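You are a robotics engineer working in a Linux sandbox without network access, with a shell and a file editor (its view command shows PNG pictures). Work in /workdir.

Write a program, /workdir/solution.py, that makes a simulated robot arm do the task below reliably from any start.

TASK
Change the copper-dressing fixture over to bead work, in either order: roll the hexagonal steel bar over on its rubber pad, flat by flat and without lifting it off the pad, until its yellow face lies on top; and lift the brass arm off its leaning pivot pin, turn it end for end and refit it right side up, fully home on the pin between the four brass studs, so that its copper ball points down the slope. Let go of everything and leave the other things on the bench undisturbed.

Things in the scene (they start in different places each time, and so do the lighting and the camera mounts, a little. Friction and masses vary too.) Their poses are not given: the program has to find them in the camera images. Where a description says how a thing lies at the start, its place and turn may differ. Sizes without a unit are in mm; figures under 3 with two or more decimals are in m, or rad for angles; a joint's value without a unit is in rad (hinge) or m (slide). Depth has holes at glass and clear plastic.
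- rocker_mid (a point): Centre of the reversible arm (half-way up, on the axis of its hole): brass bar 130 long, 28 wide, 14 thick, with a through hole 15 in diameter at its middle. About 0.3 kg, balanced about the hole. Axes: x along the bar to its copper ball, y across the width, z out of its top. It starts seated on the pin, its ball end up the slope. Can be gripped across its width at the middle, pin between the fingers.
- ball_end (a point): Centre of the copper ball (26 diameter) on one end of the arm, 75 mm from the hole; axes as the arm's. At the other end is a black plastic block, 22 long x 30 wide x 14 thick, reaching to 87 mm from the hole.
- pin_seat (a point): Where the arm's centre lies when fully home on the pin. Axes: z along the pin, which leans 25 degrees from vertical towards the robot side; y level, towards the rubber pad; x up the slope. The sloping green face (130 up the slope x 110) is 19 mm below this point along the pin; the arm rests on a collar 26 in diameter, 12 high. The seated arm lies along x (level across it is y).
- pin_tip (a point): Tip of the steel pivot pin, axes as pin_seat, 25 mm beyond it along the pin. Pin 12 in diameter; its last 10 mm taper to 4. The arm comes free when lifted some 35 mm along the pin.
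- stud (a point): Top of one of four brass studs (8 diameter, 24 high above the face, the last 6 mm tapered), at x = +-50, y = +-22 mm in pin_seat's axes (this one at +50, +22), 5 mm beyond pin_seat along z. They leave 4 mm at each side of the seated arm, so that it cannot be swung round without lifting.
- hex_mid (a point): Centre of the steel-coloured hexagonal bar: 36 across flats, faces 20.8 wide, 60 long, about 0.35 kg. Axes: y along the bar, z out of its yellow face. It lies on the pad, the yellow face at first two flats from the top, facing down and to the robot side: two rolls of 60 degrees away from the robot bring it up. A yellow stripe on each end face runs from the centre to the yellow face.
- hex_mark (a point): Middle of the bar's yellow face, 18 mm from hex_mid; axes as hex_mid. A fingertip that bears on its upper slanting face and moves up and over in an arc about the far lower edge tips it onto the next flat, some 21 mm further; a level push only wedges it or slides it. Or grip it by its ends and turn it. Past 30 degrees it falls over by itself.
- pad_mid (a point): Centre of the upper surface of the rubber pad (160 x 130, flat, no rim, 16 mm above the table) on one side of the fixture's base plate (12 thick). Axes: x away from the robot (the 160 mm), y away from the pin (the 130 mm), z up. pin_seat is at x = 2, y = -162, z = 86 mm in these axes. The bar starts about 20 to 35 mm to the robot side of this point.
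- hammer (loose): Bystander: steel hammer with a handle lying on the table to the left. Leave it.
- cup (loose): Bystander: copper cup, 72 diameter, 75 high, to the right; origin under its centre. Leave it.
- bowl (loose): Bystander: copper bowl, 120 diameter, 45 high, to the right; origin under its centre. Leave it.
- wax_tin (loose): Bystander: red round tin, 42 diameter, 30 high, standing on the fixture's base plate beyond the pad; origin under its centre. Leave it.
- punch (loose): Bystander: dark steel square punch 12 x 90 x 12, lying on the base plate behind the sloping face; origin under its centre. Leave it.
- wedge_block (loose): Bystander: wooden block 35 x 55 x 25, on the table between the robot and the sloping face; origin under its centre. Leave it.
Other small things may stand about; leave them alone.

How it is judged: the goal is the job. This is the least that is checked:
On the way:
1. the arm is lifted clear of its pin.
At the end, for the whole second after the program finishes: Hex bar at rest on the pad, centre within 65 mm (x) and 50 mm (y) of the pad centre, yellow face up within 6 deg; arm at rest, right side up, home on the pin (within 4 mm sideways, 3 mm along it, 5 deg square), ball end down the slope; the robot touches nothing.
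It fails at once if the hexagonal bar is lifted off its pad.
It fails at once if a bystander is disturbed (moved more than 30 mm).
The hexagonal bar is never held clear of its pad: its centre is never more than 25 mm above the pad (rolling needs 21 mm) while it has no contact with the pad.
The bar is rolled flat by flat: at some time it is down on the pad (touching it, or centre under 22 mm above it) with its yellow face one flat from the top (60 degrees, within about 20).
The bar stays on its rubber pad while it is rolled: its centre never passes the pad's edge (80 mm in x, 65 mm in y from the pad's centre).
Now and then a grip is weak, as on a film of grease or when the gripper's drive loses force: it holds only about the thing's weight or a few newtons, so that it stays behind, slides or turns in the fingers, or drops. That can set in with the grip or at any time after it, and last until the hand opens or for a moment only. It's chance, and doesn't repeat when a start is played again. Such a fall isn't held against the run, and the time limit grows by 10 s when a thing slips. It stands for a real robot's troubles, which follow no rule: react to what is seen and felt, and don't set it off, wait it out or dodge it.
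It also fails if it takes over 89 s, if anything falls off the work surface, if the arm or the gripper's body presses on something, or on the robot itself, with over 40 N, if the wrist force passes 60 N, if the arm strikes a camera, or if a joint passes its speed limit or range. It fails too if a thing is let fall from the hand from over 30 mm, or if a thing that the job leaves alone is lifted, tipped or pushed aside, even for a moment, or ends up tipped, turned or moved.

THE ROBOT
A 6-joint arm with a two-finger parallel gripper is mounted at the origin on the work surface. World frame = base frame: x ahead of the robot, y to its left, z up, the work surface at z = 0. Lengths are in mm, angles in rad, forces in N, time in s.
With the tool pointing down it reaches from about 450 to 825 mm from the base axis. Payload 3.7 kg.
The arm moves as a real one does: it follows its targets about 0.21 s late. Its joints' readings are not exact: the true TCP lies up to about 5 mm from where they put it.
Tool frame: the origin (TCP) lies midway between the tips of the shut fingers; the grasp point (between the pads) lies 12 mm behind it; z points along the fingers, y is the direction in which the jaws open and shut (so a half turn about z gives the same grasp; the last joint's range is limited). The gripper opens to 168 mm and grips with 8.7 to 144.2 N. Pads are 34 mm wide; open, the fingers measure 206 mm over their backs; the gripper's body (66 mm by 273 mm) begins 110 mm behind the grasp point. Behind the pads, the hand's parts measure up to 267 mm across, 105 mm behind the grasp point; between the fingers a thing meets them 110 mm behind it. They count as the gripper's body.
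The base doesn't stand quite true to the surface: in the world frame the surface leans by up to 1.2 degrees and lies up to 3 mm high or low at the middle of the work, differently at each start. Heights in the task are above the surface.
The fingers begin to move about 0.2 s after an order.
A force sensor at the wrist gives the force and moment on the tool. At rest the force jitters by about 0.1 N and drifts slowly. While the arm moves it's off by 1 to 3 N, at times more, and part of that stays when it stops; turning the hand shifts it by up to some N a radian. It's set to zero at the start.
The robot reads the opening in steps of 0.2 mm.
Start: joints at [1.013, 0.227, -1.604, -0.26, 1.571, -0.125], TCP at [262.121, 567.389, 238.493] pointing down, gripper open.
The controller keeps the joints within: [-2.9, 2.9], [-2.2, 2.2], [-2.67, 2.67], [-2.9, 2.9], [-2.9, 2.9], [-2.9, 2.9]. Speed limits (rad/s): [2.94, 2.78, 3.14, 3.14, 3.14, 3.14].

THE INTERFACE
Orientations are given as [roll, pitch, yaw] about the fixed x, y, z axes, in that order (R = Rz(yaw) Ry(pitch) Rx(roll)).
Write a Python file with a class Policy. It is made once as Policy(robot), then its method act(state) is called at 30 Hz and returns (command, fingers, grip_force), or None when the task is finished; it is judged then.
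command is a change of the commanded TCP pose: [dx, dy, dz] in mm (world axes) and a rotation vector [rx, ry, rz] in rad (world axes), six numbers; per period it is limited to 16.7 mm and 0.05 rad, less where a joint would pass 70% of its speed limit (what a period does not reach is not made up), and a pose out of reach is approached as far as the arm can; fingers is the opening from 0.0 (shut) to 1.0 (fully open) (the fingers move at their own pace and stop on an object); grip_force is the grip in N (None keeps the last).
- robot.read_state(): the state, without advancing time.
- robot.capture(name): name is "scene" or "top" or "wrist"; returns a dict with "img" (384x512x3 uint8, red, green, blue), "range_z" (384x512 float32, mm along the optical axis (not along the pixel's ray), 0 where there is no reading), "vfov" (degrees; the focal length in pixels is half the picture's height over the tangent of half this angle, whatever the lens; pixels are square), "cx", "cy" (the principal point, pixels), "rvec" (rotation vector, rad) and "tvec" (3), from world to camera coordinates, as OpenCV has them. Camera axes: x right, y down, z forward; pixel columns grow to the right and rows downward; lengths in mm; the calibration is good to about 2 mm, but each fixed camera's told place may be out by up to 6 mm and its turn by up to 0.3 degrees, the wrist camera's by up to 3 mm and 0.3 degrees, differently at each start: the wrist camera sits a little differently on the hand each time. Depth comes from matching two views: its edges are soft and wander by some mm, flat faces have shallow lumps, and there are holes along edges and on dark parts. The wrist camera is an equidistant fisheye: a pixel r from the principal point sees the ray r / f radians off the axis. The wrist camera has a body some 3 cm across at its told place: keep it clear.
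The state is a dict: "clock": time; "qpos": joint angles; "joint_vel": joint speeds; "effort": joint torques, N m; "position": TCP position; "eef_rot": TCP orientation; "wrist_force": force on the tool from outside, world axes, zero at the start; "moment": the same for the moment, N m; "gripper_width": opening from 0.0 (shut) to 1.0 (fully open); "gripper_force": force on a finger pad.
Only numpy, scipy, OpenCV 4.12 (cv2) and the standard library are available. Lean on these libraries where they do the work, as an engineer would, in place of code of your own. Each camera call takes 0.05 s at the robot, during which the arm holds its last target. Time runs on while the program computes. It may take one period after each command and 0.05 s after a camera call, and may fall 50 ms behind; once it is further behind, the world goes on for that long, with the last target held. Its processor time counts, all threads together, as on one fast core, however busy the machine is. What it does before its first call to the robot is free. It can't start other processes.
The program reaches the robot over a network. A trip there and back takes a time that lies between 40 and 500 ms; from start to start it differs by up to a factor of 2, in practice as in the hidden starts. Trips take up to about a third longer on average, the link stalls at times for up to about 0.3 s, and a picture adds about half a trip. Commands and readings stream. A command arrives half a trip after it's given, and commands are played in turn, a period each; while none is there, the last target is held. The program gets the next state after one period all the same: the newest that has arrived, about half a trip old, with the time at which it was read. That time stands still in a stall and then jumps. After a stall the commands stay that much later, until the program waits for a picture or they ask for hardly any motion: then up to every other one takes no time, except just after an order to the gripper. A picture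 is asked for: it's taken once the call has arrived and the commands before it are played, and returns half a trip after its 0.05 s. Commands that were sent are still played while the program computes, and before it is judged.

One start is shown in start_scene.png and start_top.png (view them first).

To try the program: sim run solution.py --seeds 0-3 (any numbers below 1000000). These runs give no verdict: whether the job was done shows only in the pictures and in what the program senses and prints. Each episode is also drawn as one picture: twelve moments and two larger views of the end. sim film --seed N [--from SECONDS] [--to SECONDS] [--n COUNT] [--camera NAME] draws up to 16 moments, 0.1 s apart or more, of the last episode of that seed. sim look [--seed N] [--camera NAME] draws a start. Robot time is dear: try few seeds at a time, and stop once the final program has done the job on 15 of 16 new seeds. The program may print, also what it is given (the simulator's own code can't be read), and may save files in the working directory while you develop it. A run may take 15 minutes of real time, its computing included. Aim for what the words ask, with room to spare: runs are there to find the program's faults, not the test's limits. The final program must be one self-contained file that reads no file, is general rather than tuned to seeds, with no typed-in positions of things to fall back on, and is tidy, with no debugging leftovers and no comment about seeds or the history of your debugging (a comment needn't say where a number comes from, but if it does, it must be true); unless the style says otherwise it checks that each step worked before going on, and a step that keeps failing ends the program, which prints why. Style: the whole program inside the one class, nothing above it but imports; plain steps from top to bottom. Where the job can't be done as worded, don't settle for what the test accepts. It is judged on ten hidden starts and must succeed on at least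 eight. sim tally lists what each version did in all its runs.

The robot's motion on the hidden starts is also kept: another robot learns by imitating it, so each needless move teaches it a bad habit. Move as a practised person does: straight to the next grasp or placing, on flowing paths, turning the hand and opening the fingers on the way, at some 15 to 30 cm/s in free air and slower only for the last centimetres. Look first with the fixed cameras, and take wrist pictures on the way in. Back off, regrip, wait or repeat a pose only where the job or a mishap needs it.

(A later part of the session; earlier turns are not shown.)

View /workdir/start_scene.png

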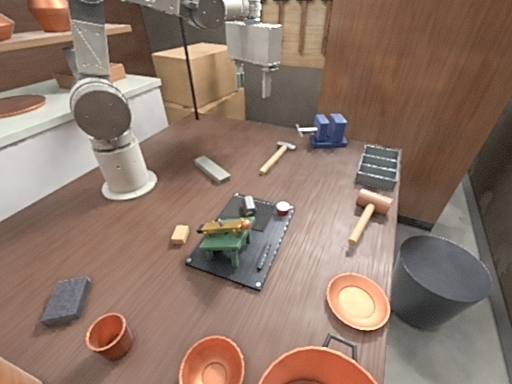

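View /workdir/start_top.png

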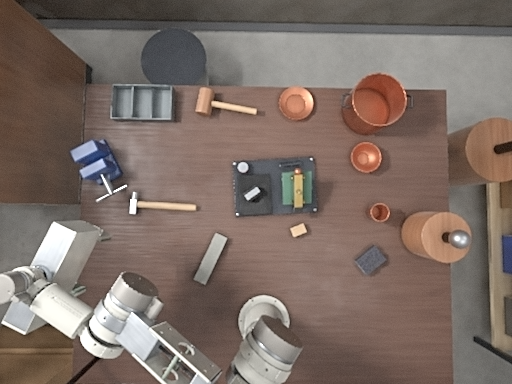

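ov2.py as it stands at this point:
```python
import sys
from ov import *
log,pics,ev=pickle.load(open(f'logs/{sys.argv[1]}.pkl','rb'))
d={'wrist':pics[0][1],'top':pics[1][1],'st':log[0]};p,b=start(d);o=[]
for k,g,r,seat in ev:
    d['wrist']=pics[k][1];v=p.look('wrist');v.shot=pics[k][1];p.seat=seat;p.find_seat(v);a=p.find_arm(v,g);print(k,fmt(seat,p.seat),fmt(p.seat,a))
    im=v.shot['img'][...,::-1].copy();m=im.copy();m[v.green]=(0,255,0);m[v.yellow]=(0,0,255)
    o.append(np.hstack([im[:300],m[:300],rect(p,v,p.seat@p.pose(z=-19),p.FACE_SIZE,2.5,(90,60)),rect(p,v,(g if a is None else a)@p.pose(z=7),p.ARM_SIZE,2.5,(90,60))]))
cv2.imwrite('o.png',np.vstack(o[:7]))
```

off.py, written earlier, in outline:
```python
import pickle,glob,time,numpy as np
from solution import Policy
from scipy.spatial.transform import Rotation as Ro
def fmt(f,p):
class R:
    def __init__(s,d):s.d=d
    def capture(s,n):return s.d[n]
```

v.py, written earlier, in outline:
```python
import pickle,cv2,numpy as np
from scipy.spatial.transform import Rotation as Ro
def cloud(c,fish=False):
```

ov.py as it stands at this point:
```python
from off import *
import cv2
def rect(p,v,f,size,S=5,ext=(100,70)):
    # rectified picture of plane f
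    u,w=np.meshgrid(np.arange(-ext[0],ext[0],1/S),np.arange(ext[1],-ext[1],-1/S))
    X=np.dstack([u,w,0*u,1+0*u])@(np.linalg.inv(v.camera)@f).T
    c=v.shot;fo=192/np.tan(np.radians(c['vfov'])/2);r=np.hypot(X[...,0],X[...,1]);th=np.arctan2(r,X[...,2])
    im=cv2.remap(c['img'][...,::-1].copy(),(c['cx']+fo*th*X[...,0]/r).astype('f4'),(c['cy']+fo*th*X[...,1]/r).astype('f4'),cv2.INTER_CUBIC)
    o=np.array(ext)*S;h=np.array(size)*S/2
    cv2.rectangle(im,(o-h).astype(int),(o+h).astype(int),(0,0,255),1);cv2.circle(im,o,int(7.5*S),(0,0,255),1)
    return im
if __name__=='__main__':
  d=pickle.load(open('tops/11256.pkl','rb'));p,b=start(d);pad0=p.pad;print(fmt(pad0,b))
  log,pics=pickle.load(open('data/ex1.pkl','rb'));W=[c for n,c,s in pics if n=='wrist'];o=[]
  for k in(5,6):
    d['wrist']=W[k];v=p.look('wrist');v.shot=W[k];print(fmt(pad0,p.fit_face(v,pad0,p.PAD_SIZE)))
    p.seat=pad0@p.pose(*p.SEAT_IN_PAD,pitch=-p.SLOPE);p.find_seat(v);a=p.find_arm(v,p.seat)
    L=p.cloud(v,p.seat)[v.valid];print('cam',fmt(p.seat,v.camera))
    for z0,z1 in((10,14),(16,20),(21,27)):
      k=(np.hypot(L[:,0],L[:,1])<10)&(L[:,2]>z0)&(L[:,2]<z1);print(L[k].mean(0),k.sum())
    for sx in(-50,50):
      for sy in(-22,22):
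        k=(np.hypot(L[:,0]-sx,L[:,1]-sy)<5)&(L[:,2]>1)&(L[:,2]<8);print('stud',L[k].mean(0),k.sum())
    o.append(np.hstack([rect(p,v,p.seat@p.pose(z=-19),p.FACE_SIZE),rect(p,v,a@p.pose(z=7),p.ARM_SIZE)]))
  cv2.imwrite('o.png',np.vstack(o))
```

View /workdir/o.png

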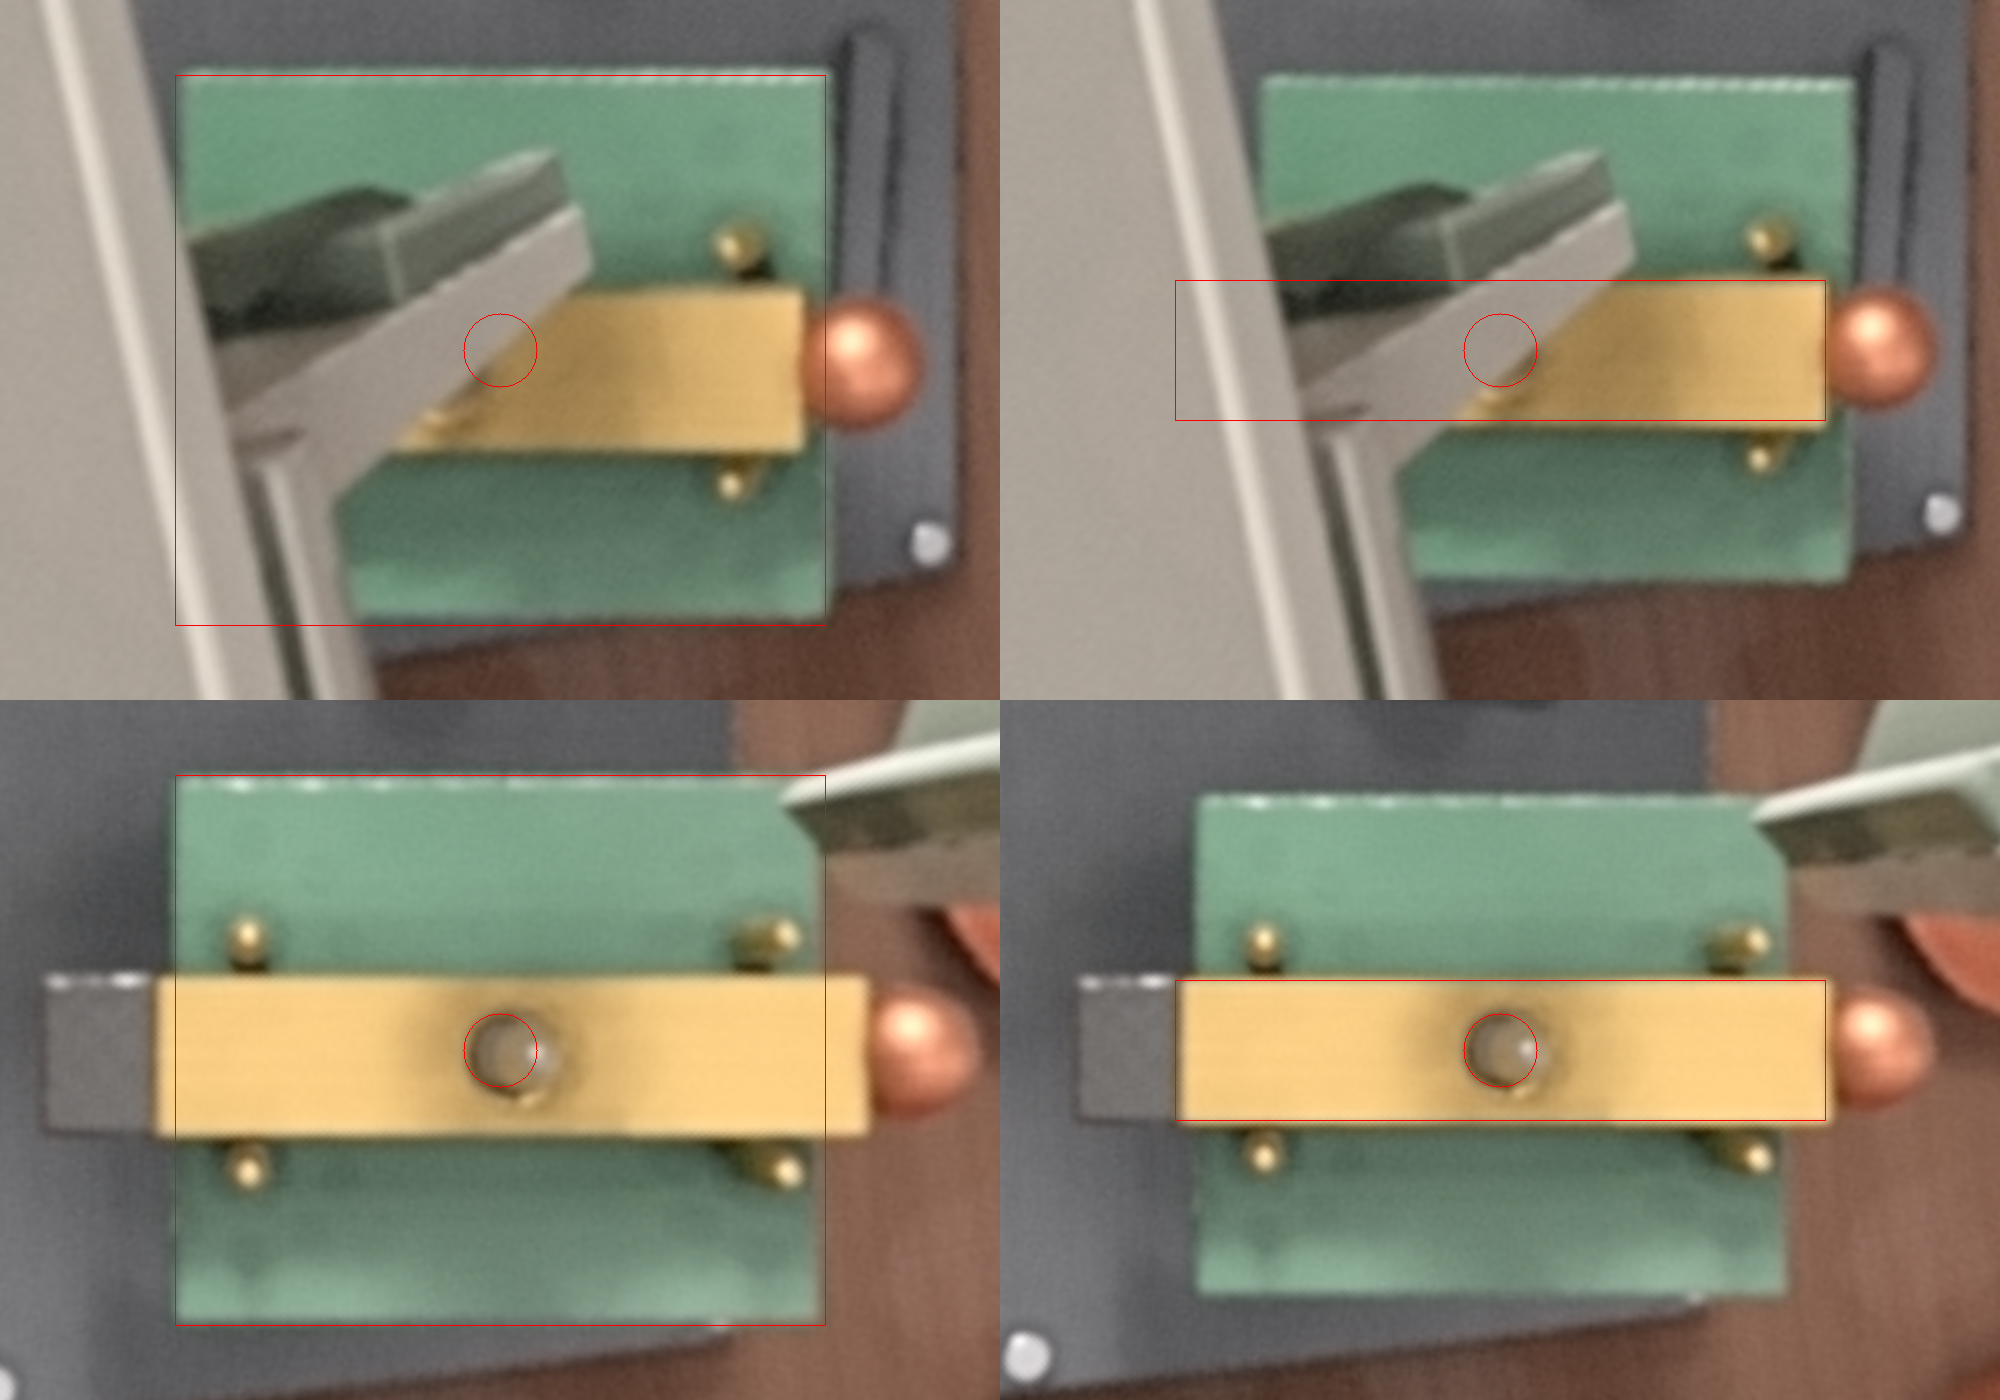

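```bash
cd /workdir; sed -i 's/cv2.circle(im,o,/cv2.circle(im,o.astype(int),/' ov.py; python3 ov2.py 11256 && python3 - <<'E'
from off import *
from v import hcol
import cv2
M=np.zeros((450,450))
for f in sorted(glob.glob('tops/*')):
    p,b=start(pickle.load(open(f,'rb')));v=p.look('top');seat=p.pad@p.pose(2,-162,-16)
    L=p.cloud(v,seat);L[...,2]=cv2.medianBlur(np.ascontiguousarray(L[...,2]),3);L=L[v.valid];L=L[(abs(L[:,:2])<449).all(1)&(L[:,2]<450)]
    np.maximum.at(M,((450-L[:,0]).astype(int)//2,(450-L[:,1]).astype(int)//2),L[:,2])
im=cv2.resize(hcol(M,0,300,M>0),None,fx=2,fy=2,interpolation=0)
for r in(150,250):cv2.circle(im,(450,450),r,(255,255,255))
cv2.imwrite('w.png',im);print(M[:150,250:].max())
E
```

View /workdir/o.png

View /workdir/w.png

```text
5 [-0.  -0.  -0.1] [0. 0. 0.] [-1.7  0.3  0.1] [-0.9  0.  -0.6]
6 [-1.3 -1.   0. ] [-0.  -0.2  0.4] [ 2.3  2.7 41.9] [  0.5   0.  -71.1]
7 [0. 0. 0.] [-0.  0.  0.] [-1.1  0.5  0. ] [  0.1   0.1 -73.8]
8 [ 1.7 -0.6  0.1] [ 0.1  0.2 -0.3] [-0.7  1.9 43. ] [   0.5    0.2 -175.3]
9 [-0. -0. -0.] [ 0. -0. -0.] [-0.6 -0.1 -0. ] [   0.6   -0.  -178.8]
154.9122314453125
```

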